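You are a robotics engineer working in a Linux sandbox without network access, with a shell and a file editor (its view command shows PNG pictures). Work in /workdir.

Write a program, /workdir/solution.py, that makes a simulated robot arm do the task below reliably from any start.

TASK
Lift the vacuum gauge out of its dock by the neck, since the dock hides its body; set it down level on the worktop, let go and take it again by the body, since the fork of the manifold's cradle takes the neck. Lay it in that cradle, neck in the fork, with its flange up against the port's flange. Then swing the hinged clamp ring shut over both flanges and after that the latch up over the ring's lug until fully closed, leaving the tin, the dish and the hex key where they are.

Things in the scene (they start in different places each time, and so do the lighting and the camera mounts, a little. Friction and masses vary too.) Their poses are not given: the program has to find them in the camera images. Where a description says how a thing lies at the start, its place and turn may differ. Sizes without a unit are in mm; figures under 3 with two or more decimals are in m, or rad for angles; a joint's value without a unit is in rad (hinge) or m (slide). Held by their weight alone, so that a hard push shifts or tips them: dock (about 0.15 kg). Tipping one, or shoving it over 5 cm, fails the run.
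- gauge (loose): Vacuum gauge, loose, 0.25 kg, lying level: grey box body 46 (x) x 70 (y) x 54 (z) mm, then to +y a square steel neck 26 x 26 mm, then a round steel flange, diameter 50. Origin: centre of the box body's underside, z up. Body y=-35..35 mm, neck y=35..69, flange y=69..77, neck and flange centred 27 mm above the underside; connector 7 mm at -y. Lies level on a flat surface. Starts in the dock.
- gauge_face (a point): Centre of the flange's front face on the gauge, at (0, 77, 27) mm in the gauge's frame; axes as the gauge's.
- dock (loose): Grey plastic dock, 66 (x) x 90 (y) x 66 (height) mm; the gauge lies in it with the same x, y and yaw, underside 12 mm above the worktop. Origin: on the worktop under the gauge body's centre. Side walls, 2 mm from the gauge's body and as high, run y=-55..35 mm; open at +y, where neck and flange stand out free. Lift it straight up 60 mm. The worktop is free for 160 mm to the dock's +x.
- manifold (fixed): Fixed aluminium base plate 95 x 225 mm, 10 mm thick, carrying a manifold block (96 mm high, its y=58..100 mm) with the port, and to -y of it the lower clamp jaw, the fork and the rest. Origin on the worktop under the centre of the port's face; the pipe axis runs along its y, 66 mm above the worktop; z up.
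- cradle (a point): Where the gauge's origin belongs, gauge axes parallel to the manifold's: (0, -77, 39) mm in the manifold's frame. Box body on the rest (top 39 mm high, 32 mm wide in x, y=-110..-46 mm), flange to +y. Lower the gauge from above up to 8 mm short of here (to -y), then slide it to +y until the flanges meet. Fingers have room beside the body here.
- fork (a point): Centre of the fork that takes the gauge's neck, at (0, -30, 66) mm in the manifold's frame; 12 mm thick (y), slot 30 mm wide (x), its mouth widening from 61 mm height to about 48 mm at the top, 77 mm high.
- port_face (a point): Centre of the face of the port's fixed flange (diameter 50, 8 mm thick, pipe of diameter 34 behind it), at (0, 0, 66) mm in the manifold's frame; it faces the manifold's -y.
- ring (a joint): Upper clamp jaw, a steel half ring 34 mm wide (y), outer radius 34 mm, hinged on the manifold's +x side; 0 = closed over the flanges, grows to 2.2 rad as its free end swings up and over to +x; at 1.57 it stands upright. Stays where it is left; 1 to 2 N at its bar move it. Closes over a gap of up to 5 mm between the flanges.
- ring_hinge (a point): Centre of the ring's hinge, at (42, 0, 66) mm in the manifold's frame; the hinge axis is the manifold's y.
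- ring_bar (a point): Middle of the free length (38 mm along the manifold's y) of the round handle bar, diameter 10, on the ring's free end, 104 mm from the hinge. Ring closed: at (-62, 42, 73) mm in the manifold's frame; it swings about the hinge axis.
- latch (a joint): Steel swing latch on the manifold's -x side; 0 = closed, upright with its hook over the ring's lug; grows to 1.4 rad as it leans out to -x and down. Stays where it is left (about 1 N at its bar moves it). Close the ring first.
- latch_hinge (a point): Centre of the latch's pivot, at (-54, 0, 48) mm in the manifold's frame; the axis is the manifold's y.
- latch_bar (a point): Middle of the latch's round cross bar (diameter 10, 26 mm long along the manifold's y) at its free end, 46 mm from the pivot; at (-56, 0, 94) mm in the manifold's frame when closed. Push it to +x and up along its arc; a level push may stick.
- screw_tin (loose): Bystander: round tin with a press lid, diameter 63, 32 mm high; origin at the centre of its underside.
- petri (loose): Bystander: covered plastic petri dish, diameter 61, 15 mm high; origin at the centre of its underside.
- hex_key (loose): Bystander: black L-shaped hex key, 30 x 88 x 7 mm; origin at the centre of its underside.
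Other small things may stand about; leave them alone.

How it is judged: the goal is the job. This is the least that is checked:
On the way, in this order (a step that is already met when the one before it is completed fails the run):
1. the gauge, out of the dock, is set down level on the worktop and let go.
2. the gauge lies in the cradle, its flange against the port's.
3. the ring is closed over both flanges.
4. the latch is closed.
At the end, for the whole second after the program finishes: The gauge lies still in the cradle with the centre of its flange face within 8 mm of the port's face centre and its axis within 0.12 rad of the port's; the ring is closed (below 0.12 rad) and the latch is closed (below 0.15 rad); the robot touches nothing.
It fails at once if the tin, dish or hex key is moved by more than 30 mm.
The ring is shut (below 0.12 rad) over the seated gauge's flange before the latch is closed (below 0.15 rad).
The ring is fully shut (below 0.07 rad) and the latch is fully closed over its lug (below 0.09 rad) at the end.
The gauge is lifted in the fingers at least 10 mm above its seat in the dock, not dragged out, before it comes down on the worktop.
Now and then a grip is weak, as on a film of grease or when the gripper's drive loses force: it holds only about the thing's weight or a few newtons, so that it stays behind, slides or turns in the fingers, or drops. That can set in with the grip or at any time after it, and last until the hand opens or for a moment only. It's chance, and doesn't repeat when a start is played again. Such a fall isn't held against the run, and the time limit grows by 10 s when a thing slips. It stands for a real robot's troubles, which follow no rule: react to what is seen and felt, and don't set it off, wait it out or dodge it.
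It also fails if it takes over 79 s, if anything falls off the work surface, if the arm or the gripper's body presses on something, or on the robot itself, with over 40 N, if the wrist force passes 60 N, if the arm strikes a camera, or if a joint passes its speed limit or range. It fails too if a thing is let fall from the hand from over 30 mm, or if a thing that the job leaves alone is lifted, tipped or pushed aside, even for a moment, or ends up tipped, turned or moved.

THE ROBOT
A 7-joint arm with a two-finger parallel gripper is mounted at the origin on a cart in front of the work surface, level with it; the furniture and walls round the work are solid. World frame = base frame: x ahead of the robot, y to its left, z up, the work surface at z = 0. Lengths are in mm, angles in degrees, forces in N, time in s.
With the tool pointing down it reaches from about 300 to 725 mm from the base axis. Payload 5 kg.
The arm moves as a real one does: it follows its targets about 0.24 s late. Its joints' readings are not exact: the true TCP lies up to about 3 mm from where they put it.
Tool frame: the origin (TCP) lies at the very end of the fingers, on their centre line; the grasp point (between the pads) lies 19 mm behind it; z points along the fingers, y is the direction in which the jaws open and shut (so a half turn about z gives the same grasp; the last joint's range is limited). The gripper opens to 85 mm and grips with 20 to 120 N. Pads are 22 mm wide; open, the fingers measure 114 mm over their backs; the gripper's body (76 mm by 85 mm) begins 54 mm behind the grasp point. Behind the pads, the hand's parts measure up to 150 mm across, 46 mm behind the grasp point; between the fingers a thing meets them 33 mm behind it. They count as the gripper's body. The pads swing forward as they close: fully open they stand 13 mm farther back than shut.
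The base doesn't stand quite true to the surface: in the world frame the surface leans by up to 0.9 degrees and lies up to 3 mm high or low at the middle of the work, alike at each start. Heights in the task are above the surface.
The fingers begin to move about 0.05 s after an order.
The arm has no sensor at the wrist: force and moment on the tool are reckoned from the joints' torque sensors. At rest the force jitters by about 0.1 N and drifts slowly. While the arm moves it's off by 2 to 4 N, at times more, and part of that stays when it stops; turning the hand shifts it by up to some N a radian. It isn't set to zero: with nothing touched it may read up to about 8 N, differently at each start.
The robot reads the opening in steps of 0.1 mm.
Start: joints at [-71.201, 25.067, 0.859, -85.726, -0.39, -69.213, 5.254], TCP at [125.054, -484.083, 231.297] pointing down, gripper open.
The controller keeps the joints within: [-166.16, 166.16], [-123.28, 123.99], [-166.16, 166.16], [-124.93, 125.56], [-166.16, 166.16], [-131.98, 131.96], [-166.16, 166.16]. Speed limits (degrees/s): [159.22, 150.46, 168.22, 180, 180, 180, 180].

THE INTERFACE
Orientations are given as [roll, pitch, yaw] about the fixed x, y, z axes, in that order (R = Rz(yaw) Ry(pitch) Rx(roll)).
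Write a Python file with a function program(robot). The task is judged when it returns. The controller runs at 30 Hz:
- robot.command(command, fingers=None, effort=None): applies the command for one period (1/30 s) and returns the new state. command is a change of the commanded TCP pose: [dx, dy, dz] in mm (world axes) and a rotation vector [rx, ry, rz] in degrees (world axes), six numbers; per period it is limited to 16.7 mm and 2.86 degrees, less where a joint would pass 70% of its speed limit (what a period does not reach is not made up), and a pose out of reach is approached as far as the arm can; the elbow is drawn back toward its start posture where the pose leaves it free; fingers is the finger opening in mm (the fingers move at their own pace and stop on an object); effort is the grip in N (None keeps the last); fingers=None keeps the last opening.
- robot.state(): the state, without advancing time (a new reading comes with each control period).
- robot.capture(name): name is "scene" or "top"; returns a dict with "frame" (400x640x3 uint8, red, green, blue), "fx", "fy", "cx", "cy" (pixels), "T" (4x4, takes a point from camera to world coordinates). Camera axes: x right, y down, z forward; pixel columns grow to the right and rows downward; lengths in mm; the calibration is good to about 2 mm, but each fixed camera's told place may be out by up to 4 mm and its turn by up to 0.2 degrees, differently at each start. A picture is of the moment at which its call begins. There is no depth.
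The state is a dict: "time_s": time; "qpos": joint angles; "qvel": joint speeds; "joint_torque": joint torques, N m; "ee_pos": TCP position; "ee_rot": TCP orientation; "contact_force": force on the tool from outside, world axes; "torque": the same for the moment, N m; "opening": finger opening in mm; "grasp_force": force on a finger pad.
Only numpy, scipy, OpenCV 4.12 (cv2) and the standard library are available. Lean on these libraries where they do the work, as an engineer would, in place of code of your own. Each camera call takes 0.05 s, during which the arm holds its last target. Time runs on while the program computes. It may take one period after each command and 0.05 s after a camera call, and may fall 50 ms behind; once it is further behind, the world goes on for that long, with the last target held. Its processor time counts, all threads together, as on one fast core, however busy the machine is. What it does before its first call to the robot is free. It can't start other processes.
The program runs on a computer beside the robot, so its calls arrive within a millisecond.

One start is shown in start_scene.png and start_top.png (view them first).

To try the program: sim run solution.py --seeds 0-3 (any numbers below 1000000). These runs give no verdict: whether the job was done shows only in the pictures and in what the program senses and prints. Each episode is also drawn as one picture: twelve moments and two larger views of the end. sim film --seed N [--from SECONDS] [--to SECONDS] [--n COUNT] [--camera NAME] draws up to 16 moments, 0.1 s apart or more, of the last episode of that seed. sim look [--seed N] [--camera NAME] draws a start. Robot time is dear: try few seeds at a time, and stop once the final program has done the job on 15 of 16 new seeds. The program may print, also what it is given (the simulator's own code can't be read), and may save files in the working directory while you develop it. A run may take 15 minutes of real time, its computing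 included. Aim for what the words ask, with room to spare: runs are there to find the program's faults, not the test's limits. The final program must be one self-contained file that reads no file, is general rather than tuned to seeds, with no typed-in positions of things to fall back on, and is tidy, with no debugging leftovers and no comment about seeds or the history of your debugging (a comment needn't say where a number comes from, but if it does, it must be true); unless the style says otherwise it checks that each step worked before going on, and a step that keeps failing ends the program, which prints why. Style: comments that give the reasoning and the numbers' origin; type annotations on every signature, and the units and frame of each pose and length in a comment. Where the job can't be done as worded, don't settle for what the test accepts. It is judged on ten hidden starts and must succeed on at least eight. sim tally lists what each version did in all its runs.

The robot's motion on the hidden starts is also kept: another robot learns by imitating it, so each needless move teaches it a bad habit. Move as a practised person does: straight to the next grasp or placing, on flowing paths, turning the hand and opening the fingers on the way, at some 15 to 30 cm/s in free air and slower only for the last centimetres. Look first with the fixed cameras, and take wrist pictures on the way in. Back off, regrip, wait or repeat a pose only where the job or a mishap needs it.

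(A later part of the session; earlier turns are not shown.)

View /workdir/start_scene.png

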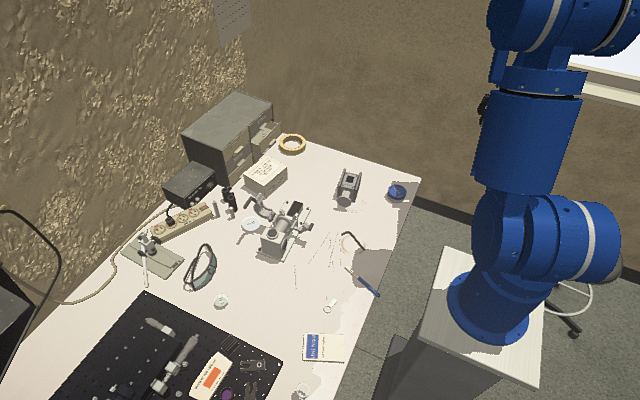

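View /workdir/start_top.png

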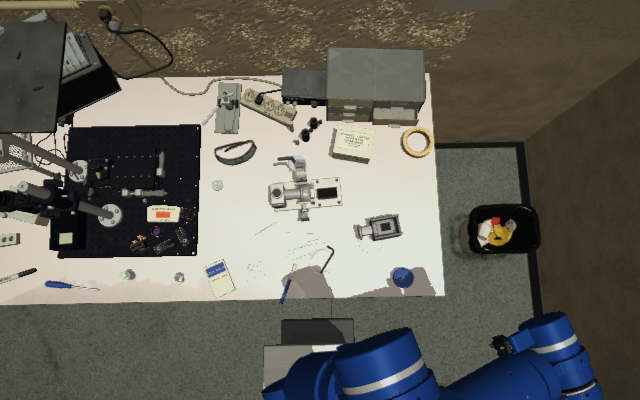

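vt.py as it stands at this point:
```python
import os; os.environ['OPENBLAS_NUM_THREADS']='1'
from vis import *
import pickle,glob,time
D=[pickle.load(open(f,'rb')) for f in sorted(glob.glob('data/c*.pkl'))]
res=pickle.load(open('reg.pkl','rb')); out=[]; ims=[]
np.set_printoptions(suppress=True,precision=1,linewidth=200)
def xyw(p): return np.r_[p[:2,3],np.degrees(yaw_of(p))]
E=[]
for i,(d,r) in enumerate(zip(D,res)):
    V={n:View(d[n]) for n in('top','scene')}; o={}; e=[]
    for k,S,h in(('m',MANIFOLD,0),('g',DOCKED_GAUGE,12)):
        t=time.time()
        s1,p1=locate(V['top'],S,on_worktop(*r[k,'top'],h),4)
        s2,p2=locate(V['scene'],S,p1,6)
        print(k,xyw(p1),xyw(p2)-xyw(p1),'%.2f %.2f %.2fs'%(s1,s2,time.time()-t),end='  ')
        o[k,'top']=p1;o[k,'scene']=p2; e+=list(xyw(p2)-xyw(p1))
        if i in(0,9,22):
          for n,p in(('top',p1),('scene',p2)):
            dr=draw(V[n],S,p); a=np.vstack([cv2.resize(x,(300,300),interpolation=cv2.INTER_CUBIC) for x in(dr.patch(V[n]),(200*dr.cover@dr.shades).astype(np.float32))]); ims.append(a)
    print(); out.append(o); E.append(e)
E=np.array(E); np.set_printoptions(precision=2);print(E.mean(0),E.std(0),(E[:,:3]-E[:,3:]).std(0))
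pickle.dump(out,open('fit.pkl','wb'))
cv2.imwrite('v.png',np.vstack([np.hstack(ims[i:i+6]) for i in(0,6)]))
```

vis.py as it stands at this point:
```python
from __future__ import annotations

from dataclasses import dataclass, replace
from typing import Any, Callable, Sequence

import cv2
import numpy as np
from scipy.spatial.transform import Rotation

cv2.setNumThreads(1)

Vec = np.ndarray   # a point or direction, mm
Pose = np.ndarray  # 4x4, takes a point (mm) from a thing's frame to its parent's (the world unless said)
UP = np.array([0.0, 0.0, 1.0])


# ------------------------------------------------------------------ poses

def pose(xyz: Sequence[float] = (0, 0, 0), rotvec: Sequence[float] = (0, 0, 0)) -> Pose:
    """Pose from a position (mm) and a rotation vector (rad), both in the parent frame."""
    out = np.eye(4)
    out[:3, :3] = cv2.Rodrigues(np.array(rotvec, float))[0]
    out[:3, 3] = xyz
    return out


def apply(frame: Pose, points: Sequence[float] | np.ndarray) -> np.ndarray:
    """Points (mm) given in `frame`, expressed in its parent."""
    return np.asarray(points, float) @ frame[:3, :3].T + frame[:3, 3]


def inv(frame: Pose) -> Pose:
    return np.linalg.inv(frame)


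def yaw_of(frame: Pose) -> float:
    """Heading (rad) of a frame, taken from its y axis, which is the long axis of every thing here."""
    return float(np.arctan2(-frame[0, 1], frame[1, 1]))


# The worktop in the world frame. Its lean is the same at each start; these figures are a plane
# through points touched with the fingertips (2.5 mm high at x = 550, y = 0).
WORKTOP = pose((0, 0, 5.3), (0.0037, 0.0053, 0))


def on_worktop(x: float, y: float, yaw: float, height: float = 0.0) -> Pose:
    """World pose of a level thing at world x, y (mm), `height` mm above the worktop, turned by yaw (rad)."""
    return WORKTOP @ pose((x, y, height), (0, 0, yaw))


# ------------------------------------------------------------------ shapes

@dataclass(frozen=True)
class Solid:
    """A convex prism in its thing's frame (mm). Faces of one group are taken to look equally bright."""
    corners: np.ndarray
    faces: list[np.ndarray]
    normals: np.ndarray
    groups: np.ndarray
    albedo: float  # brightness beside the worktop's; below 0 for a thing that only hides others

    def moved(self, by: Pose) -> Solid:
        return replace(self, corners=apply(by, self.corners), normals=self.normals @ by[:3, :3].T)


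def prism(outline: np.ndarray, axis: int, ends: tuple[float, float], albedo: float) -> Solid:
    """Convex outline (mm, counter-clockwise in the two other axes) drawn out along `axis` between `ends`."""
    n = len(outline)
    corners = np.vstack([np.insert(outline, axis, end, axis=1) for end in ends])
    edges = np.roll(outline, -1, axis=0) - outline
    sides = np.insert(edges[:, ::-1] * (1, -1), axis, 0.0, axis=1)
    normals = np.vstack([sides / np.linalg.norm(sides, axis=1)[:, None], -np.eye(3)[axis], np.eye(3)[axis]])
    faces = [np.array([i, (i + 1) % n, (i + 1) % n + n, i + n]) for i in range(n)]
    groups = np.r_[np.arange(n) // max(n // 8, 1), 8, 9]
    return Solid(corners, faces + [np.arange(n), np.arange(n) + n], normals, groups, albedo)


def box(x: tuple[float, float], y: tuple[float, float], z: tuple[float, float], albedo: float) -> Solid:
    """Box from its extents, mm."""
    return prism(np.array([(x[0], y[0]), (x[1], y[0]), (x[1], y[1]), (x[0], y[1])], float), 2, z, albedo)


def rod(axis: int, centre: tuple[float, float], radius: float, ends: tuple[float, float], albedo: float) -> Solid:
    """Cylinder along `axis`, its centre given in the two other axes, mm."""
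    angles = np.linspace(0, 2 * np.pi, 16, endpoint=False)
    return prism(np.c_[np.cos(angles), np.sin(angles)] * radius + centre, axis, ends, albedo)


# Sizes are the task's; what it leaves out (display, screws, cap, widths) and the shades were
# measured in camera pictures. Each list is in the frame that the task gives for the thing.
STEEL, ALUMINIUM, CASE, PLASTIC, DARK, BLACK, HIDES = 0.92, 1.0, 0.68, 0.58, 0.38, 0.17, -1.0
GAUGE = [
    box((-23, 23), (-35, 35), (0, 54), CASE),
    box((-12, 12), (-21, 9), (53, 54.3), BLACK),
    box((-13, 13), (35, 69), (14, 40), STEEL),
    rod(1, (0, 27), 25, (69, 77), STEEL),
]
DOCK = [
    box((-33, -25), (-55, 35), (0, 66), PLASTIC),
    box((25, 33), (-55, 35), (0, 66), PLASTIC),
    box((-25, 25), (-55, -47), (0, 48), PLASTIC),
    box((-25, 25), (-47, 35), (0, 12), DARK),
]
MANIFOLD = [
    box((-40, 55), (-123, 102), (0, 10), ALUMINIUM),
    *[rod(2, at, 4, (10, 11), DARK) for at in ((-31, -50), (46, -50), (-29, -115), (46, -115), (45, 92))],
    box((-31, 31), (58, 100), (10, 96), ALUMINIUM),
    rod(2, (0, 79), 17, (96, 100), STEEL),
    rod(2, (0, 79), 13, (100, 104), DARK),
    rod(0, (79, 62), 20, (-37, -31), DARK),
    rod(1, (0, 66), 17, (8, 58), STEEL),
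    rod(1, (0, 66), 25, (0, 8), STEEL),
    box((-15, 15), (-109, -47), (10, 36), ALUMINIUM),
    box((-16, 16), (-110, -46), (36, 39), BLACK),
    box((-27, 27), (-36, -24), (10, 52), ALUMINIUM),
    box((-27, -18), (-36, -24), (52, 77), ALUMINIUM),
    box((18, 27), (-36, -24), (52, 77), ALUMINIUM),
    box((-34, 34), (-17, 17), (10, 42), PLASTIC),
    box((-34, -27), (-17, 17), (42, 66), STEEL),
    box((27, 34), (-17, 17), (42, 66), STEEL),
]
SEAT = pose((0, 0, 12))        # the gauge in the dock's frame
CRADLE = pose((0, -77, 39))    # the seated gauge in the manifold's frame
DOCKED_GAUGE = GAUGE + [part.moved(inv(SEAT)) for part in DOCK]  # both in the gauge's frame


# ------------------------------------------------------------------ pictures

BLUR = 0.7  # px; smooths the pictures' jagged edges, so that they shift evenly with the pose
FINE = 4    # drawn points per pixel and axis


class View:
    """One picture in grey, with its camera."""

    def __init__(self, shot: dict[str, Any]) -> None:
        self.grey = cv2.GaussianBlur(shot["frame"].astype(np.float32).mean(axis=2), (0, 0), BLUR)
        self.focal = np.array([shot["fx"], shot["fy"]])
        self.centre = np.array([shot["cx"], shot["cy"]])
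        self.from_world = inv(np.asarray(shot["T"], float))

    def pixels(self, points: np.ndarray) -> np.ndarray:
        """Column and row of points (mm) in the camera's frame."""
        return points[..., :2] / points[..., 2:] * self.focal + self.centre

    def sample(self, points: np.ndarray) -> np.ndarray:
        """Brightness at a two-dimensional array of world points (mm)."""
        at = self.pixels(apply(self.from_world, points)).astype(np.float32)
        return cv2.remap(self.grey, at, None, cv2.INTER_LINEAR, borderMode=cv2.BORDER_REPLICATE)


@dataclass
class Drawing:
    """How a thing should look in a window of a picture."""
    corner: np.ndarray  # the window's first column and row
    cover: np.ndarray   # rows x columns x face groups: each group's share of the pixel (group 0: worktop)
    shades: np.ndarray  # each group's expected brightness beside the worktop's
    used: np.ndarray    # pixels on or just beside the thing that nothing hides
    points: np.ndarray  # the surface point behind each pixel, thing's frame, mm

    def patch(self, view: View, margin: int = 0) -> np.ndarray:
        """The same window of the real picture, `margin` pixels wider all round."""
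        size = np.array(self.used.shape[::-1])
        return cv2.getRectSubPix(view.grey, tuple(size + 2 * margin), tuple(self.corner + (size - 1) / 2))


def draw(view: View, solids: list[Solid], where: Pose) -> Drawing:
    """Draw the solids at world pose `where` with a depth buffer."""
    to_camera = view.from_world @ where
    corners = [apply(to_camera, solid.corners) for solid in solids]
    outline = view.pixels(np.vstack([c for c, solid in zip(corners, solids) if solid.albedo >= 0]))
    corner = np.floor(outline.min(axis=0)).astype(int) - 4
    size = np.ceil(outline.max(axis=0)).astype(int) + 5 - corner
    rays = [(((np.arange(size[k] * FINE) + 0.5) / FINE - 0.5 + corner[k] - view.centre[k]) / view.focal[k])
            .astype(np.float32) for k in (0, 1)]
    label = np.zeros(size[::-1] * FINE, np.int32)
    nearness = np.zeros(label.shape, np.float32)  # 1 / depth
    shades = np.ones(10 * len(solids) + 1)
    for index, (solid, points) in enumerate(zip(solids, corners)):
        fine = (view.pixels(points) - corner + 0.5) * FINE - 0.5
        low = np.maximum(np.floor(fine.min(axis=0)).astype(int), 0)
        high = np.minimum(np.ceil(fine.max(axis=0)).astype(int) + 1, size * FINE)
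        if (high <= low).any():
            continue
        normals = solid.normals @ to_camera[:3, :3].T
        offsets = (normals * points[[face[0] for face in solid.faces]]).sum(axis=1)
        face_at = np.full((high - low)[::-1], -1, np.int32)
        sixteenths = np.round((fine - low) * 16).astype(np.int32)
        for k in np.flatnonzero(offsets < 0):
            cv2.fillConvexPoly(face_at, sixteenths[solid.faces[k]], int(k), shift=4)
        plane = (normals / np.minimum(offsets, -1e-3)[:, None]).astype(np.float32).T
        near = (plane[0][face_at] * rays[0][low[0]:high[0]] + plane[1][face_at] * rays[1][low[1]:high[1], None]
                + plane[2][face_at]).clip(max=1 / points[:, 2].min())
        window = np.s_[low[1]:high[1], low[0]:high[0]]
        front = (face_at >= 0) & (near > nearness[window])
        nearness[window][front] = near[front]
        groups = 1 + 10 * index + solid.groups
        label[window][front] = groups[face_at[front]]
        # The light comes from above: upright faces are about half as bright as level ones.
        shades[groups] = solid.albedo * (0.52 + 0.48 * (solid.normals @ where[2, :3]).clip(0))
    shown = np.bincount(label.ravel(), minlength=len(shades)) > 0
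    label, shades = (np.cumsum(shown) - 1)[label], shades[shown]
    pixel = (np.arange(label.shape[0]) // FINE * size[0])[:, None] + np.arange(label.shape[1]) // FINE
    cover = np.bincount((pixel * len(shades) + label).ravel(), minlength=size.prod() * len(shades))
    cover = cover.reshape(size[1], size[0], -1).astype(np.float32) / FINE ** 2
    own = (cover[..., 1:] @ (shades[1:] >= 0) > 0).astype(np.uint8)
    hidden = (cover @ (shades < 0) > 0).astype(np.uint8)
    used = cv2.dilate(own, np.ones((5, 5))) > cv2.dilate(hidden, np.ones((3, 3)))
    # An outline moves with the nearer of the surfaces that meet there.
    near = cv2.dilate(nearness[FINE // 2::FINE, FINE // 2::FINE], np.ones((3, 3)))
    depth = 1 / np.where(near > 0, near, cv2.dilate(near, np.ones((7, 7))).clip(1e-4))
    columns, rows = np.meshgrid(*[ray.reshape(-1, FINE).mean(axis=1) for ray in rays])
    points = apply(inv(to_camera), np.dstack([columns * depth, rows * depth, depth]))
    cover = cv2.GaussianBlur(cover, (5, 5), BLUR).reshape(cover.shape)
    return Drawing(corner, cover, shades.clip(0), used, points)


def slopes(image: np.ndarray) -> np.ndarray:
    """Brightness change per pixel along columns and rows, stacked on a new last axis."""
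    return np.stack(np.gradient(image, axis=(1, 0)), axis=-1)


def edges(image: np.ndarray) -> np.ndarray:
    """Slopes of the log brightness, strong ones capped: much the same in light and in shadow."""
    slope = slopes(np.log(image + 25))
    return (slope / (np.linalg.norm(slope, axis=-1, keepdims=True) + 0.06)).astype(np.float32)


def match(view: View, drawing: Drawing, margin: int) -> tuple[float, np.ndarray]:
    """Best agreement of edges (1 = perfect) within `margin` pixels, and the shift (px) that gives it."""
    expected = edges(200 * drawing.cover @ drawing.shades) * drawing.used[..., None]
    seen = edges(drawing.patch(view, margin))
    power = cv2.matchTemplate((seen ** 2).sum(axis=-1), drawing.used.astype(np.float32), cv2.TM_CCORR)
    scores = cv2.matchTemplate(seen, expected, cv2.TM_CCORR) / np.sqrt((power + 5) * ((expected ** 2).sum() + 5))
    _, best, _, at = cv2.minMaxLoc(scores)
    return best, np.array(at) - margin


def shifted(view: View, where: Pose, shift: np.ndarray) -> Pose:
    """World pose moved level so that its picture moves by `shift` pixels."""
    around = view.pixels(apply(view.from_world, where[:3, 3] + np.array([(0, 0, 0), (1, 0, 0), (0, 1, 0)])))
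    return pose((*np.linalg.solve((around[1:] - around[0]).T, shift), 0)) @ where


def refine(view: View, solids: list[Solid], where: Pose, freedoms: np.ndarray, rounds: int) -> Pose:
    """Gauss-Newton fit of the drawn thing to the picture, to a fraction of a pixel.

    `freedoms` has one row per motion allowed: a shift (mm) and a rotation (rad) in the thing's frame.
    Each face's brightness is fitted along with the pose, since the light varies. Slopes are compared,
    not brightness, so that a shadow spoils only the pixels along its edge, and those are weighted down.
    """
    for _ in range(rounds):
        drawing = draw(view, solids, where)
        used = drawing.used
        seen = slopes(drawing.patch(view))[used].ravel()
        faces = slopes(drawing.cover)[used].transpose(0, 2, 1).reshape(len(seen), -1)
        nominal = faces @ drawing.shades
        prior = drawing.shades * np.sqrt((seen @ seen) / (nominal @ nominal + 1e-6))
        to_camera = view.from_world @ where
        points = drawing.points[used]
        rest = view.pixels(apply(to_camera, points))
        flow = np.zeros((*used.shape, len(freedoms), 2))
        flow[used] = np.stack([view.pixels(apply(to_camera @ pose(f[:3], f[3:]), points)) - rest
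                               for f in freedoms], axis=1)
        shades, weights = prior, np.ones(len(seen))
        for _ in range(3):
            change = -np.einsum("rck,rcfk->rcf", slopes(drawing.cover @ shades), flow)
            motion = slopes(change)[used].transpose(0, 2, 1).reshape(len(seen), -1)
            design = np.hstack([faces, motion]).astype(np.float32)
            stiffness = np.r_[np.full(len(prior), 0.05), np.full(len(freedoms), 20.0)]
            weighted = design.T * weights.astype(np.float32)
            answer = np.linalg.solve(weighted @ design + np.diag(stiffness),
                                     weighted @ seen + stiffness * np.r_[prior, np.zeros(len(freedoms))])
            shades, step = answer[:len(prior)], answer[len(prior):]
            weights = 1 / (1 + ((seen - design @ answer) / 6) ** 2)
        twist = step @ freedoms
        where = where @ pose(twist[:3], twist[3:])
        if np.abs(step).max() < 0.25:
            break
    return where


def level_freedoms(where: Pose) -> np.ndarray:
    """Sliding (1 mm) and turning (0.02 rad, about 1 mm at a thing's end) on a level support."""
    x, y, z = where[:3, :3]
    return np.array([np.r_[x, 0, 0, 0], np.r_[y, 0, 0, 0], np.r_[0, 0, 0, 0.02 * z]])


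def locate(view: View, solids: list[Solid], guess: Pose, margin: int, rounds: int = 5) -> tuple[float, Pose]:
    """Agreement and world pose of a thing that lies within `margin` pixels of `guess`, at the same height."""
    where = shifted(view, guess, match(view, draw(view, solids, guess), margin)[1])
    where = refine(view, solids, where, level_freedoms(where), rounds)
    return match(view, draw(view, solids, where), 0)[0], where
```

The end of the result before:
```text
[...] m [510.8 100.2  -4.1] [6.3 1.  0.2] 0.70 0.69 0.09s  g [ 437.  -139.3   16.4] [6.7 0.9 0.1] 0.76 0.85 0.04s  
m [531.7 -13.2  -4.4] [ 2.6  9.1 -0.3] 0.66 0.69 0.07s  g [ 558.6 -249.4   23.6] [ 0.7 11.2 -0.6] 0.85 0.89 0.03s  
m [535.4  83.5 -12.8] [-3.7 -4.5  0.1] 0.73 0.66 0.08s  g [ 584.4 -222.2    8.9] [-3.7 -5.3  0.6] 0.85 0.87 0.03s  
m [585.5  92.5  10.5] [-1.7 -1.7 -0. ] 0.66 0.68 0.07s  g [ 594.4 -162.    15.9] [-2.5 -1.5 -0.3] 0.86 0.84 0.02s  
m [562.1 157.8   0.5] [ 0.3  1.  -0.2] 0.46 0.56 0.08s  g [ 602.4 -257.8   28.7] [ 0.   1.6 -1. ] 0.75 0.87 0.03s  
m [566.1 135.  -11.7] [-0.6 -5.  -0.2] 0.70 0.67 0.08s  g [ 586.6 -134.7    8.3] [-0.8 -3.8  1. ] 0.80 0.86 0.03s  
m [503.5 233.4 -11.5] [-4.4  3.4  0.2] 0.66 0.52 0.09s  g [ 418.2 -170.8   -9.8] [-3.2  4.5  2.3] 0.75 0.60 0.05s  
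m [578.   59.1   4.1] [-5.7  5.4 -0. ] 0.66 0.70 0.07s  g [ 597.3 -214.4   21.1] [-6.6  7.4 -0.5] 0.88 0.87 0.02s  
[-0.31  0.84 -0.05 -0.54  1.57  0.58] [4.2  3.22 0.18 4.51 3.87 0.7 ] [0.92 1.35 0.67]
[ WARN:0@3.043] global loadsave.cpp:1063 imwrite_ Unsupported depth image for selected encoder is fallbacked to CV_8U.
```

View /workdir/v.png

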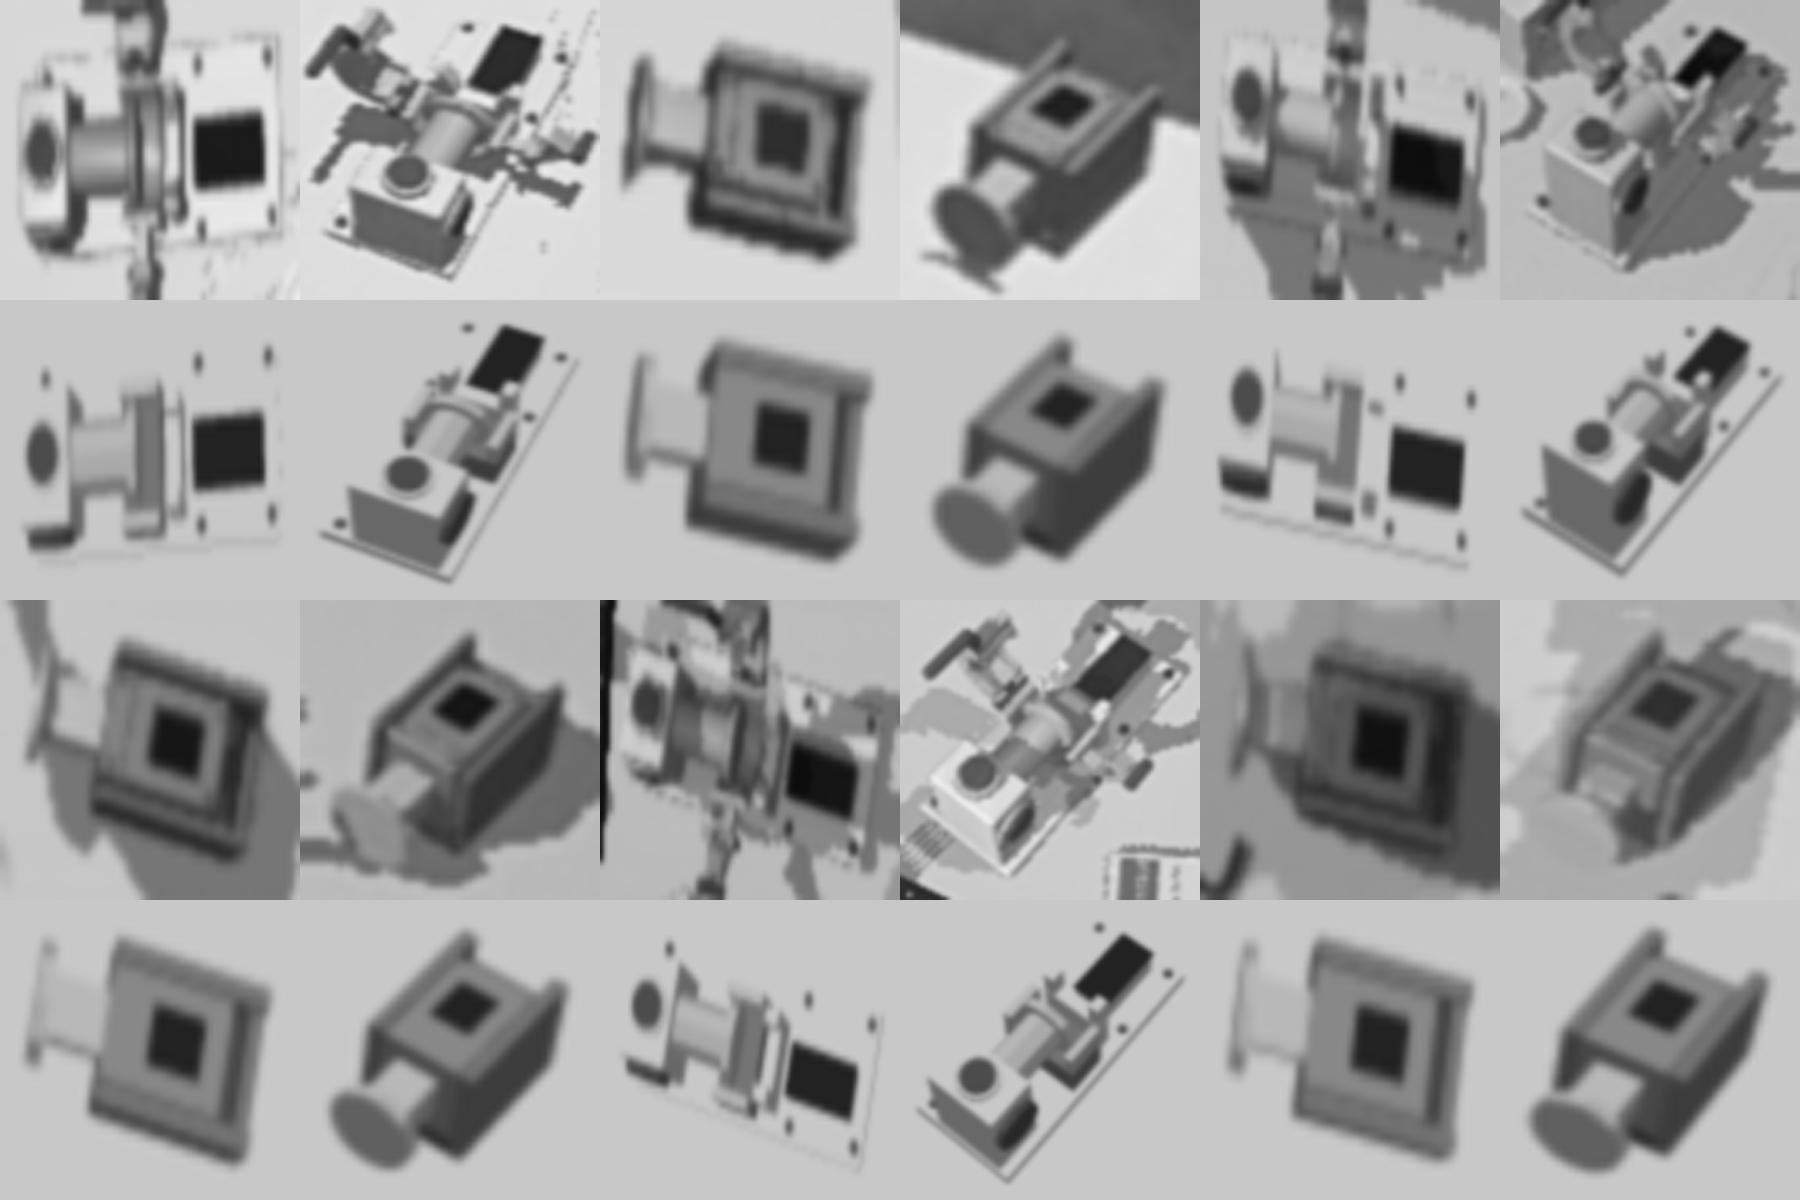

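```bash
cd /workdir; cat > tune.py <<'E'
import os; os.environ['OPENBLAS_NUM_THREADS']='1'
from vis import *
import pickle,glob,sys
from multiprocessing import Pool
D=[pickle.load(open(f,'rb')) for f in sorted(glob.glob('data/c*.pkl'))]
F=pickle.load(open('fit.pkl','rb')); V=[{n:View(d[n]) for n in('top','scene')} for d in D]
def cham(x,y,z,c,alb,c2=None):
    c2=c if c2 is None else c2
    return prism(np.array([(x[0],z[0]),(x[1],z[0]),(x[1],z[1]-c),(x[1]-c,z[1]),(x[0]+c2,z[1]),(x[0],z[1]-c2)],float),1,y,alb)
def G(p):
    g=[cham((-23,23),(-35,35),(0,54),p['c'],CASE),box((-p['dx'],p['dx']),(p['d0'],p['d1']),(53,p['dz']),BLACK)]+GAUGE[2:]
    d=[cham((-33,-25),(-55,35),(0,66),p['wi'],PLASTIC,p['wo']),cham((25,33),(-55,35),(0,66),p['wo'],PLASTIC,p['wi']),box((-25,25),(p['b0'],p['b1']),(0,p['bz']),PLASTIC),box((-25,25),(p['b1'],p['fy']),(0,12),DARK)]
    return g+[s.moved(inv(SEAT)) for s in d]
PG=dict(c=2.5,dx=12,d0=-21,d1=9,dz=54.3,wi=2,wo=1,b0=-55,b1=-47,bz=48,fy=35)
def M(p):
    return [box((p['x0'],p['x1']),(p['y0'],p['y1']),(0,10),ALUMINIUM),
    *[rod(2,at,p['sr'],(10,p['sz']),DARK) for at in((p['sa'],p['sy1']),(p['sb'],p['sy1']),(p['sa2'],p['sy2']),(p['sb'],p['sy2']),(p['sb2'],p['sy3']))],
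    box((-p['bx'],p['bx']),(58,100),(10,96),ALUMINIUM),rod(2,(0,79),p['r1'],(96,p['z1']),STEEL),rod(2,(0,79),p['r2'],(p['z1'],p['z2']),DARK),
    rod(0,(79,p['pz']),p['pr'],(p['px'],-p['bx']),DARK),MANIFOLD[10],MANIFOLD[11],
    box((-p['qx'],p['qx']),(-109,-47),(10,p['rz']),ALUMINIUM),box((-16,16),(-110,-46),(p['rz'],39),BLACK),
    box((-p['fx'],p['fx']),(-36,-24),(10,p['fz']),ALUMINIUM),box((-p['fx'],-p['fi']),(-36,-24),(p['fz'],77),ALUMINIUM),box((p['fi'],p['fx']),(-36,-24),(p['fz'],77),ALUMINIUM),
    box((-p['jx'],p['jx']),(-17,17),(10,p['jz']),PLASTIC),box((-34,-27),(-17,17),(p['jb'],66),STEEL),box((27,34),(-17,17),(p['jb'],66),STEEL)]
PM=dict(x0=-40,x1=55,y0=-123,y1=102,sr=4,sz=11,sa=-31,sb=46,sa2=-29,sb2=45,sy1=-50,sy2=-115,sy3=92,bx=31,r1=17,z1=100,r2=13,z2=104,pz=62,pr=20,px=-37,qx=15,rz=36,fx=27,fz=52,fi=18,jx=30,jz=42,jb=46)
k=sys.argv[1]; mk,P=(G,PG) if k=='g' else (M,PM)
def one(a):
    p,i,n,w=a; dr=draw(V[i][n],mk(p),w); seen=slopes(dr.patch(V[i][n]))[dr.used].ravel()
    A=slopes(dr.cover)[dr.used].transpose(0,2,1).reshape(len(seen),-1); wt=np.ones(len(seen))
    for _ in range(2):
        c=np.linalg.solve((A.T*wt)@A+.05*np.eye(A.shape[1]),(A.T*wt)@seen+.05*200*dr.shades); r=seen-A@c; wt=1/(1+(r/6)**2)
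    return (np.log1p((r/6)**2)-np.log1p((seen/6)**2)).sum()
def ref(a):
    p,i,n,w=a; return refine(V[i][n],mk(p),w,level_freedoms(w),4)
W={(i,n):F[i][k,n] for i in range(24) for n in('top','scene')}
with Pool(4) as pool:
    cost=lambda p:sum(pool.map(one,[(p,i,n,w) for (i,n),w in W.items()]))
    for st in(2,1,1,.5):
        W=dict(zip(W,pool.map(ref,[(P,i,n,w) for (i,n),w in W.items()]))); b=cost(P)
        e=np.array([np.r_[(W[i,'scene']-W[i,'top'])[:2,3],57.3*(yaw_of(W[i,'scene'])-yaw_of(W[i,'top']))] for i in range(24)]); print(b,e.mean(0),e.std(0),P,flush=True)
        for key in P:
            for sg in(st,-st):
                while True:
                    q={**P,key:P[key]+sg}
                    if key in('c','wi','wo') and not .2<q[key]<4: break
                    c=cost(q)
                    if c<b-2: b,P=c,q
                    else: break
print(P)
E
time python3 tune.py g; time python3 tune.py m
```

```text
-94236.54362857911 [-0.51979177  1.61177336  0.5428752 ] [4.50939213 3.85357206 0.68765751] {'c': 2.5, 'dx': 12, 'd0': -21, 'd1': 9, 'dz': 54.3, 'wi': 2, 'wo': 1, 'b0': -55, 'b1': -47, 'bz': 48, 'fy': 35}
-95869.85580023534 [-0.56019339  1.62151271  0.52596004] [4.53570519 3.80552007 0.64377464] {'c': 2.5, 'dx': 12, 'd0': -21, 'd1': 7, 'dz': 54.3, 'wi': 2, 'wo': 3, 'b0': -55, 'b1': -49, 'bz': 48, 'fy': 35}
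-96286.52378856968 [-0.54594458  1.59288524  0.52986105] [4.52322423 3.79525082 0.64969309] {'c': 2.5, 'dx': 12, 'd0': -21, 'd1': 8, 'dz': 54.3, 'wi': 3, 'wo': 2, 'b0': -55, 'b1': -49, 'bz': 48, 'fy': 35}
-96250.33930114601 [-0.56357608  1.59693573  0.53787871] [4.5298483  3.807992   0.66455493] {'c': 2.5, 'dx': 12, 'd0': -21, 'd1': 8, 'dz': 54.3, 'wi': 3, 'wo': 2, 'b0': -55, 'b1': -49, 'bz': 48, 'fy': 35}
{'c': 3.0, 'dx': 11.5, 'd0': -21.5, 'd1': 8, 'dz': 54.3, 'wi': 3.5, 'wo': 1.0, 'b0': -55.5, 'b1': -49, 'bz': 47.5, 'fy': 35.5}
-144167.84841382163 [-0.33681728  0.84967285 -0.05582834] [4.21477419 3.22445982 0.19757294] {'x0': -40, 'x1': 55, 'y0': -123, 'y1': 102, 'sr': 4, 'sz': 11, 'sa': -31, 'sb': 46, 'sa2': -29, 'sb2': 45, 'sy1': -50, 'sy2': -115, 'sy3': 92, 'bx': 31, 'r1': 17, 'z1': 100, 'r2': 13, 'z2': 104, 'pz': 62, 'pr': 20, 'px': -37, 'qx': 15, 'rz': 36, 'fx': 27, 'fz': 52, 'fi': 18, 'jx': 30, 'jz': 42, 'jb': 46}
-153895.45440531056 [-0.38522698  0.94571398 -0.03456592] [4.19428981 3.2423831  0.18670322] {'x0': -40, 'x1': 57, 'y0': -125, 'y1': 100, 'sr': 4, 'sz': 11, 'sa': -33, 'sb': 46, 'sa2': -29, 'sb2': 45, 'sy1': -50, 'sy2': -115, 'sy3': 90, 'bx': 31, 'r1': 17, 'z1': 102, 'r2': 13, 'z2': 108, 'pz': 64, 'pr': 18, 'px': -37, 'qx': 15, 'rz': 34, 'fx': 27, 'fz': 48, 'fi': 16, 'jx': 30, 'jz': 48, 'jb': 56}
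-158813.75215791745 [-0.5354033   1.04533561 -0.02824866] [4.18776987 3.23685278 0.17536707] {'x0': -39, 'x1': 53, 'y0': -124, 'y1': 100, 'sr': 4, 'sz': 11, 'sa': -33, 'sb': 46, 'sa2': -29, 'sb2': 45, 'sy1': -50, 'sy2': -115, 'sy3': 90, 'bx': 31, 'r1': 17, 'z1': 105, 'r2': 13, 'z2': 108, 'pz': 65, 'pr': 18, 'px': -37, 'qx': 15, 'rz': 34, 'fx': 28, 'fz': 48, 'fi': 16, 'jx': 30, 'jz': 45, 'jb': 56}
-159079.7483248462 [-0.55224736  1.08520438 -0.01154932] [4.18341005 3.2053626  0.1793112 ] {'x0': -39, 'x1': 53, 'y0': -124, 'y1': 100, 'sr': 4, 'sz': 11, 'sa': -32, 'sb': 46, 'sa2': -29, 'sb2': 45, 'sy1': -50, 'sy2': -115, 'sy3': 90, 'bx': 31, 'r1': 17, 'z1': 105, 'r2': 13, 'z2': 108, 'pz': 66, 'pr': 18, 'px': -37, 'qx': 15, 'rz': 33, 'fx': 28, 'fz': 49, 'fi': 16, 'jx': 30, 'jz': 45, 'jb': 57}
{'x0': -38.5, 'x1': 52.0, 'y0': -123.5, 'y1': 100.5, 'sr': 4.5, 'sz': 11, 'sa': -32.5, 'sb': 45.5, 'sa2': -29, 'sb2': 45, 'sy1': -50, 'sy2': -115, 'sy3': 89.5, 'bx': 30.5, 'r1': 16.5, 'z1': 105, 'r2': 12.5, 'z2': 109.0, 'pz': 66, 'pr': 17.5, 'px': -37, 'qx': 15, 'rz': 33, 'fx': 28, 'fz': 49, 'fi': 16, 'jx': 30, 'jz': 45, 'jb': 57}

real	0m4.909s
user	0m15.778s
sys	0m0.272s

real	0m43.511s
user	2m19.629s
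sys	0m20.825s
```

```bash
cd /workdir; python3 - <<'E'
s=open('vis.py').read()
a=s.index('GAUGE = ['); b=s.index('SEAT = pose')
s=s[:a]+'''GAUGE = [
    bevelled((-23, 23), (-35, 35), (0, 54), CASE),
    box((-11.5, 11.5), (-21.5, 8), (53, 54.3), BLACK),
    box((-13, 13), (35, 69), (14, 40), STEEL),
    rod(1, (0, 27), 25, (69, 77), STEEL),
]
DOCK = [
    bevelled((-33, -25), (-55, 35), (0, 66), PLASTIC),
    bevelled((25, 33), (-55, 35), (0, 66), PLASTIC),
    box((-25, 25), (-55, -49), (0, 48), PLASTIC),
    box((-25, 25), (-49, 35), (0, 12), DARK),
]
MANIFOLD = [
    box((-40, 55), (-124, 101), (0, 10), ALUMINIUM),                          # base plate
    *[rod(2, at, 4.5, (10, 11), DARK)                                         # its screws
      for at in ((-32.5, -50), (45.5, -50), (-29, -115), (45, -115), (45, 89.5))],
    box((-30.5, 30.5), (58, 100), (10, 96), ALUMINIUM),                       # block
    rod(2, (0, 79), 16.5, (96, 105), STEEL),                                  # collar and cap on it
    rod(2, (0, 79), 12.5, (105, 109), DARK),
    rod(0, (79, 66), 17.5, (-37, -30.5), DARK),                               # blank on its side
    rod(1, (0, 66), 17, (8, 58), STEEL),                                      # pipe
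    rod(1, (0, 66), 25, (0, 8), STEEL),                                       # port flange
    box((-15, 15), (-109, -47), (10, 33), ALUMINIUM),                         # rest
    box((-16, 16), (-110, -46), (33, 39), BLACK),
    box((-28, 28), (-36, -24), (10, 49), ALUMINIUM),                          # fork
    box((-28, -16), (-36, -24), (49, 77), ALUMINIUM),
    box((16, 28), (-36, -24), (49, 77), ALUMINIUM),
    box((-30, 30), (-17, 17), (10, 45), PLASTIC),                             # lower jaw
    box((-34, -27), (-17, 17), (57, 66), STEEL),
    box((27, 34), (-17, 17), (57, 66), STEEL),
]
'''+s[b:]
s=s.replace('''def rod(''','''def bevelled(x: tuple[float, float], y: tuple[float, float], z: tuple[float, float], albedo: float) -> Solid:
    """Box from its extents (mm) whose two upper edges along y are bevelled by 2.5 mm."""
    outline = [(x[0], z[0]), (x[1], z[0]), (x[1], z[1] - 2.5), (x[1] - 2.5, z[1]), (x[0] + 2.5, z[1]),
               (x[0], z[1] - 2.5)]
    return prism(np.array(outline), 1, y, albedo)


def rod(''')
s+='''

def search(view: View, solids: list[Solid], rests: list[Pose], yaws: np.ndarray) -> tuple[float, Pose]:
    """Agreement and world pose of a thing anywhere in the arm's reach on the worktop.

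    `rests` are the ways it may lie (poses on a level support), `yaws` the headings to try, rad.
    """
    middle, corners = WORK_AREA.mean(axis=0), np.c_[WORK_AREA, (0, 0)]
    margin = (np.abs(np.diff(view.pixels(apply(view.from_world, corners)), axis=0))[0] / 2).astype(int)
    found = []
    for rest in rests:
        for yaw in yaws:
            guess = on_worktop(*middle, yaw) @ rest
            score, shift = match(view, draw(view, solids, guess), margin, 1.2)
            found.append((score, shifted(view, shifted(view, guess, shift), np.zeros(2), )))
    found.sort(key=lambda item: -item[0])
    return max((locate(view, solids, guess, 4) for _, guess in found[:3]), key=lambda item: item[0])


@dataclass(frozen=True)
class Swing:
    """A hinged part with a dark bar of diameter 10 along y; lengths in mm in the manifold's frame."""
    hinge: tuple[float, float]  # x, z
    shut: tuple[float, float]   # x, z of the bar when the part is closed
    span: tuple[float, float]   # the bar's ends along y
    sense: int                  # +1 if opening turns it about +y
    limit: float                # fully open, rad

    def bar(self, angle: float | np.ndarray) -> np.ndarray:
        """Middle of the bar at one or more angles (rad)."""
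        arm = complex(*np.subtract(self.shut, self.hinge)) * np.exp(-1j * self.sense * np.asarray(angle))
        return np.stack([self.hinge[0] + arm.real, 0 * arm.real + np.mean(self.span), self.hinge[1] + arm.imag], -1)

    def angle(self, sights: list[tuple[View, Pose]]) -> float:
        """Angle (rad) at which the bar shows darkest, given pictures and the manifold's world pose in each."""
        angles = np.arange(-0.1, self.limit + 0.1, 0.005)
        along = np.outer(np.linspace(-0.4, 0.4, 9) * np.ptp(self.span), (0, 1, 0))
        total = np.zeros(len(angles))
        for view, manifold in sights:
            axis = apply(manifold, self.bar(angles)[:, None] + along)
            across = np.cross(axis - inv(view.from_world)[:3, 3], manifold[:3, 1])
            across /= np.linalg.norm(across, axis=-1, keepdims=True)
            left, on_left, on_right, right = (np.log(view.sample(axis + k * across) + 25) for k in (-8, -2, 2, 8))
            steps = np.tanh(2 * np.stack([left - on_left, right - on_right]))
            total += (steps.min(axis=0) + steps.mean(axis=0)).mean(axis=1)
        return float(angles[total.argmax()])


RING = Swing(hinge=(42, 66), shut=(-62, 73), span=(23, 61), sense=1, limit=2.2)
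LATCH = Swing(hinge=(-54, 48), shut=(-56, 94), span=(-13, 13), sense=-1, limit=1.4)
'''
s=s.replace("shifted(view, shifted(view, guess, shift), np.zeros(2), )","shifted(view, guess, shift)")
a=s.index('def match('); b=s.index('def refine(')
s=s[:a]+'''def match(view: View, drawing: Drawing, margin: int | np.ndarray, blur: float = 0.01) -> tuple[float, np.ndarray]:
    """Best agreement of edges (1 = perfect) within `margin` pixels, and the shift (px) that gives it.

    Some `blur` (px) lets a drawing match that was made for a slightly different turn or viewpoint.
    """
    expected = cv2.GaussianBlur(edges(200 * drawing.cover @ drawing.shades), (0, 0), blur) * drawing.used[..., None]
    seen = cv2.GaussianBlur(edges(drawing.patch(view, margin)), (0, 0), blur)
    power = cv2.matchTemplate((seen ** 2).sum(axis=-1), drawing.used.astype(np.float32), cv2.TM_CCORR)
    scores = cv2.matchTemplate(seen, expected, cv2.TM_CCORR) / np.sqrt((power + 5) * ((expected ** 2).sum() + 5))
    _, best, _, at = cv2.minMaxLoc(scores)
    return best, np.array(at) - margin


def shifted(view: View, where: Pose, shift: np.ndarray) -> Pose:
    """World pose moved parallel to the worktop so that its picture moves by `shift` pixels."""
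    pixel = view.pixels(apply(view.from_world, where[:3, 3])) + shift
    camera, normal = inv(view.from_world), WORKTOP[:3, 2]
    ray = camera[:3, :3] @ np.r_[(pixel - view.centre) / view.focal, 1]
    to_camera = camera[:3, 3] - where[:3, 3]
    return pose(to_camera - ray * (to_camera @ normal) / (ray @ normal)) @ where


'''+s[b:]
s=s.replace("margin: int = 0) -> np.ndarray","margin: int | np.ndarray = 0) -> np.ndarray")
s=s.replace('''

def on_worktop''','''WORK_AREA = np.array([(340, -430), (740, 350)])  # world x, y corners of the worktop within reach, mm


def on_worktop''')
open('vis.py','w').write(s)
E
cat > vt2.py <<'E'
import os; os.environ['OPENBLAS_NUM_THREADS']='1'
from vis import *
import pickle,glob,time
D=[pickle.load(open(f,'rb')) for f in sorted(glob.glob('data/c*.pkl'))]
F=pickle.load(open('fit.pkl','rb'))
np.set_printoptions(suppress=True,precision=1,linewidth=200)
def xyw(p): return np.r_[p[:2,3],np.degrees(yaw_of(p))]
for d,f in zip(D,F):
    V={n:View(d[n]) for n in('top','scene')}
    for k,S,h in(('g',DOCKED_GAUGE,12),('m',MANIFOLD,0)):
        t=time.time()
        s1,p1=search(V['top'],S,[pose((0,0,h))],np.radians(np.arange(-180,180,12)))
        s2,p2=locate(V['scene'],S,p1,6)
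        print(k,xyw(p1)-xyw(f[k,'top']),'%.2f %.2f %.2fs'%(s1,s2,time.time()-t),end='  ')
    A=[(V['top'],p1),(V['scene'],p2)]
    for w in(RING,LATCH): print(' | %.2f %.2f %.2f'%(w.angle(A),w.angle(A[:1]),w.angle(A[1:])),end='')
    print()
E
python3 vt2.py
```

```text
g [0.1 0.3 0. ] 0.89 0.69 0.28s  m [0.  0.  0.1] 0.76 0.74 0.49s   | 1.80 1.80 1.80 | 0.74 0.72 0.76
g [ 0.1  0.4 -0. ] 0.83 0.72 0.28s  m [-0.1 -0.1  0.1] 0.62 0.68 0.51s   | 1.75 1.76 0.67 | 0.84 0.84 0.84
g [ 0.1  0.6 -0.1] 0.82 0.78 0.28s  m [-0.   0.   0.2] 0.63 0.61 0.54s   | 1.79 1.80 1.78 | 0.81 0.81 0.81
g [-0.1  0.4  0.2] 0.92 0.79 0.29s  m [-0.1  0.   0.2] 0.66 0.70 0.52s   | 1.99 1.99 1.99 | 0.51 0.50 0.52
g [ 0.1  0.3 -0. ] 0.92 0.77 0.30s  m [0.1 0.1 0.2] 0.79 0.75 0.50s   | 1.80 1.80 1.81 | 0.85 0.83 0.85
g [ 0.   0.3 -0. ] 0.87 0.65 0.30s  m [-0.1 -0.1  0.2] 0.77 0.70 0.52s   | 1.79 1.80 1.78 | 0.92 0.91 0.93
g [0.2 0.3 0.1] 0.88 0.89 0.30s  m [-0.  -0.   0.2] 0.77 0.75 0.53s   | 1.75 1.75 1.76 | 0.90 0.90 0.89
g [-0.1  0.2 -0. ] 0.91 0.90 0.31s  m [ -22.  -155.3  179.5] 0.32 0.21 0.56s   | 0.79 1.92 0.79 | -0.10 -0.10 0.28
g [-0.3  0.1  0.1] 0.81 0.87 0.30s  m [-0.  -0.1  0.2] 0.72 0.68 0.46s   | 1.87 1.87 1.86 | 0.82 0.82 0.83
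g [ 0.2  0.5 -0.2] 0.85 0.76 0.30s  m [-0.1 -0.1  0.3] 0.73 0.58 0.52s   | 1.62 1.63 1.62 | 0.58 0.58 0.58
g [-0.1  0.2 -0.1] 0.89 0.78 0.28s  m [-0.  -0.1  0.1] 0.75 0.74 0.48s   | 1.60 1.61 0.68 | 0.86 0.86 0.85
g [0.  0.4 0. ] 0.88 0.67 0.27s  m [0.  0.1 0.1] 0.78 0.73 0.47s   | 1.74 1.74 1.74 | 0.89 0.88 0.90
g [ 0.   0.2 -0.1] 0.89 0.88 0.28s  m [ 0.1 -0.1  0.1] 0.77 0.72 0.48s   | 1.65 1.65 1.65 | 0.62 0.62 0.62
g [ 0.  -0.1  0.1] 0.76 0.86 0.28s  m [-0.2 -0.1  0.3] 0.71 0.65 0.51s   | 1.90 1.91 1.89 | 0.70 0.71 0.70
g [-0.   0.2 -0.1] 0.88 0.85 0.29s  m [ 0.  -0.1  0.1] 0.76 0.70 0.49s   | 1.85 1.86 1.84 | 0.91 0.93 0.91
g [ 0.1  0.2 -0. ] 0.88 0.88 0.28s  m [-0.  -0.   0.2] 0.77 0.68 0.51s   | 1.96 1.97 1.96 | 0.59 0.57 0.59
g [0.2 0.3 0. ] 0.81 0.87 0.30s  m [0.  0.  0.1] 0.71 0.71 0.53s   | 1.65 1.65 1.65 | 0.94 0.95 0.94
g [-0.3  0.2 -0. ] 0.88 0.89 0.26s  m [ 0.1 -0.   0.1] 0.66 0.73 0.50s   | 1.68 1.68 0.57 | 0.79 0.79 0.80
g [0.1 0.2 0.1] 0.89 0.89 0.29s  m [0.  0.1 0.2] 0.77 0.67 0.47s   | 1.79 1.79 1.78 | 0.76 0.76 0.77
g [-0.   0.3 -0.1] 0.88 0.85 0.30s  m [-0.2  0.   0.2] 0.69 0.72 0.51s   | 1.65 1.66 0.66 | 0.49 0.49 0.49
g [ 0.1  0.2 -0.1] 0.77 0.88 0.30s  m [ 0.1 -0.   0.2] 0.49 0.57 0.47s   | 1.75 1.74 1.76 | 0.52 0.51 0.53
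g [ 0.   0.2 -0. ] 0.85 0.89 0.28s  m [ 0.  -0.1  0.2] 0.71 0.69 0.47s   | 1.95 1.95 1.94 | 0.75 0.74 0.75
g [-0.   0.6  0.2] 0.78 0.62 0.29s  m [-0.  -0.1  0.2] 0.69 0.53 0.50s   | 1.63 1.63 1.63 | 0.70 0.70 0.69
g [-0.1  0.3 -0. ] 0.92 0.89 0.26s  m [-0.1 -0.   0.2] 0.68 0.76 0.49s   | 1.82 1.83 1.82 | 0.62 0.61 0.62
```

```bash
cd /workdir; cat > vt3.py <<'E'
import os; os.environ['OPENBLAS_NUM_THREADS']='1'
from vis import *
import pickle,glob,time
D=[pickle.load(open(f,'rb')) for f in sorted(glob.glob('data/c*.pkl'))]
F=pickle.load(open('fit.pkl','rb'))
def bp(im,a,b):
    l=np.log(im+25).astype(np.float32); return cv2.GaussianBlur(l,(0,0),a)-cv2.GaussianBlur(l,(0,0),b)
def match2(view,dr,margin,a,b):
    e=bp(200*dr.cover@dr.shades,a,b)*dr.used; s=bp(dr.patch(view,margin),a,b)
    pw=cv2.matchTemplate(s*s,dr.used.astype(np.float32),cv2.TM_CCORR)
    sc=cv2.matchTemplate(s,e,cv2.TM_CCORR)/np.sqrt((pw+1)*(e*e).sum()); _,best,_,at=cv2.minMaxLoc(sc); return best,np.array(at)-margin
ms={'e1.2':lambda *a:match(*a,1.2),'e2':lambda *a:match(*a,2),'e3':lambda *a:match(*a,3),'b1,5':lambda *a:match2(*a,1,5),'b1.5,6':lambda *a:match2(*a,1.5,6),'b1,3':lambda *a:match2(*a,1,3)}
for k,S,h in(('g',DOCKED_GAUGE,12),('m',MANIFOLD,0)):
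  R={n:[] for n in ms}
  for d,f in zip(D,F):
    v=View(d['top']); middle, corners = WORK_AREA.mean(axis=0), np.c_[WORK_AREA, (0, 0)]
    margin = (np.abs(np.diff(v.pixels(apply(v.from_world, corners)), axis=0))[0] / 2).astype(int)
    G=[on_worktop(*middle,y,h) for y in np.radians(np.arange(-180,180,12))]; dr=[draw(v,S,g) for g in G]
    for n,m in ms.items():
        ok=[0];bad=[0]
        for g,x in zip(G,dr):
            s,sh=m(v,x,margin); p=inv(f[k,'top'])@shifted(v,g,sh)
            (ok if np.linalg.norm(p[:2,3])<25 and abs(yaw_of(p))<.5 else bad).append(s)
        R[n].append(max(ok)-max(bad))
  for n in R: print(k,n,np.round(np.sort(R[n])[[0,1,2,3,12]],2))
E
python3 vt3.py
```

```text
g e1.2 [0.03 0.04 0.07 0.08 0.11]
g e2 [0.01 0.02 0.08 0.08 0.11]
g e3 [-0.09  0.03  0.05  0.06  0.12]
g b1,5 [-0.05  0.01  0.05  0.05  0.09]
g b1.5,6 [-0.08  0.01  0.06  0.06  0.1 ]
g b1,3 [-0.02  0.02  0.02  0.02  0.07]
m e1.2 [-0.06 -0.03 -0.01  0.01  0.13]
m e2 [-0.06 -0.05 -0.    0.    0.12]
m e3 [-0.09 -0.03  0.03  0.03  0.1 ]
m b1,5 [-0.21 -0.17 -0.16 -0.15 -0.02]
m b1.5,6 [-0.17 -0.12 -0.12 -0.11 -0.01]
m b1,3 [-0.23 -0.23 -0.21 -0.18 -0.01]
```

```bash
cd /workdir; cat > vt3.py <<'E'
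import os; os.environ['OPENBLAS_NUM_THREADS']='1'
from vis import *
import pickle,glob,time
D=[pickle.load(open(f,'rb')) for f in sorted(glob.glob('data/c*.pkl'))]
F=pickle.load(open('fit.pkl','rb'))
low=[box((-40,55),(-124,-30),(0,10),1.)]+MANIFOLD[1:5]+MANIFOLD[12:15]
for k,S,S2,h in(('g',DOCKED_GAUGE,DOCKED_GAUGE,12),('m',MANIFOLD,MANIFOLD,0),('m',low,MANIFOLD,0)):
 for bl in (.7,1.2):
  R=[];rk=[];t=time.time()
  for d,f in zip(D,F):
    v=View(d['top']); middle, corners = WORK_AREA.mean(axis=0), np.c_[WORK_AREA, (0, 0)]
    margin = (np.abs(np.diff(v.pixels(apply(v.from_world, corners)), axis=0))[0] / 2).astype(int)
    G=[on_worktop(*middle,y,h) for y in np.radians(np.arange(-180,180,12))]; C=[]
    for g in G:
        s,sh=match(v,draw(v,S,g),margin,bl); C.append((s,shifted(v,g,sh)))
    C.sort(key=lambda c:-c[0]); ok=[0];bad=[0];r=99
    for i,(s,g) in enumerate(C[:8]):
        s,sh=match(v,draw(v,S2,g),4,.7); p=inv(f[k,'top'])@shifted(v,g,sh)
        good=np.linalg.norm(p[:2,3])<25 and abs(yaw_of(p))<.3
        (ok if good else bad).append(s)
        if good: r=min(r,i)
    R.append(max(ok)-max(bad)); rk.append(r)
  print(k,len(S),bl,np.round(np.sort(R)[[0,1,2,3,12]],2),np.sort(rk)[-6:],(time.time()-t)/24)
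E
python3 vt3.py
```

```text
g 8 0.7 [0.14 0.15 0.16 0.16 0.24] [0 0 0 0 0 0] 0.23329262932141623
g 8 1.2 [0.14 0.15 0.16 0.16 0.24] [0 0 0 0 0 0] 0.23909543951352438
m 20 0.7 [-0.03  0.05  0.1   0.1   0.29] [0 0 0 3 3 3] 0.3741500476996104
m 20 1.2 [-0.03  0.05  0.1   0.1   0.28] [0 0 0 2 2 3] 0.35915788014729816
m 8 0.7 [0.07 0.09 0.1  0.11 0.29] [0 0 0 0 0 0] 0.28535176316897076
m 8 1.2 [0.07 0.09 0.1  0.11 0.29] [0 0 0 0 0 0] 0.29196948806444806
```

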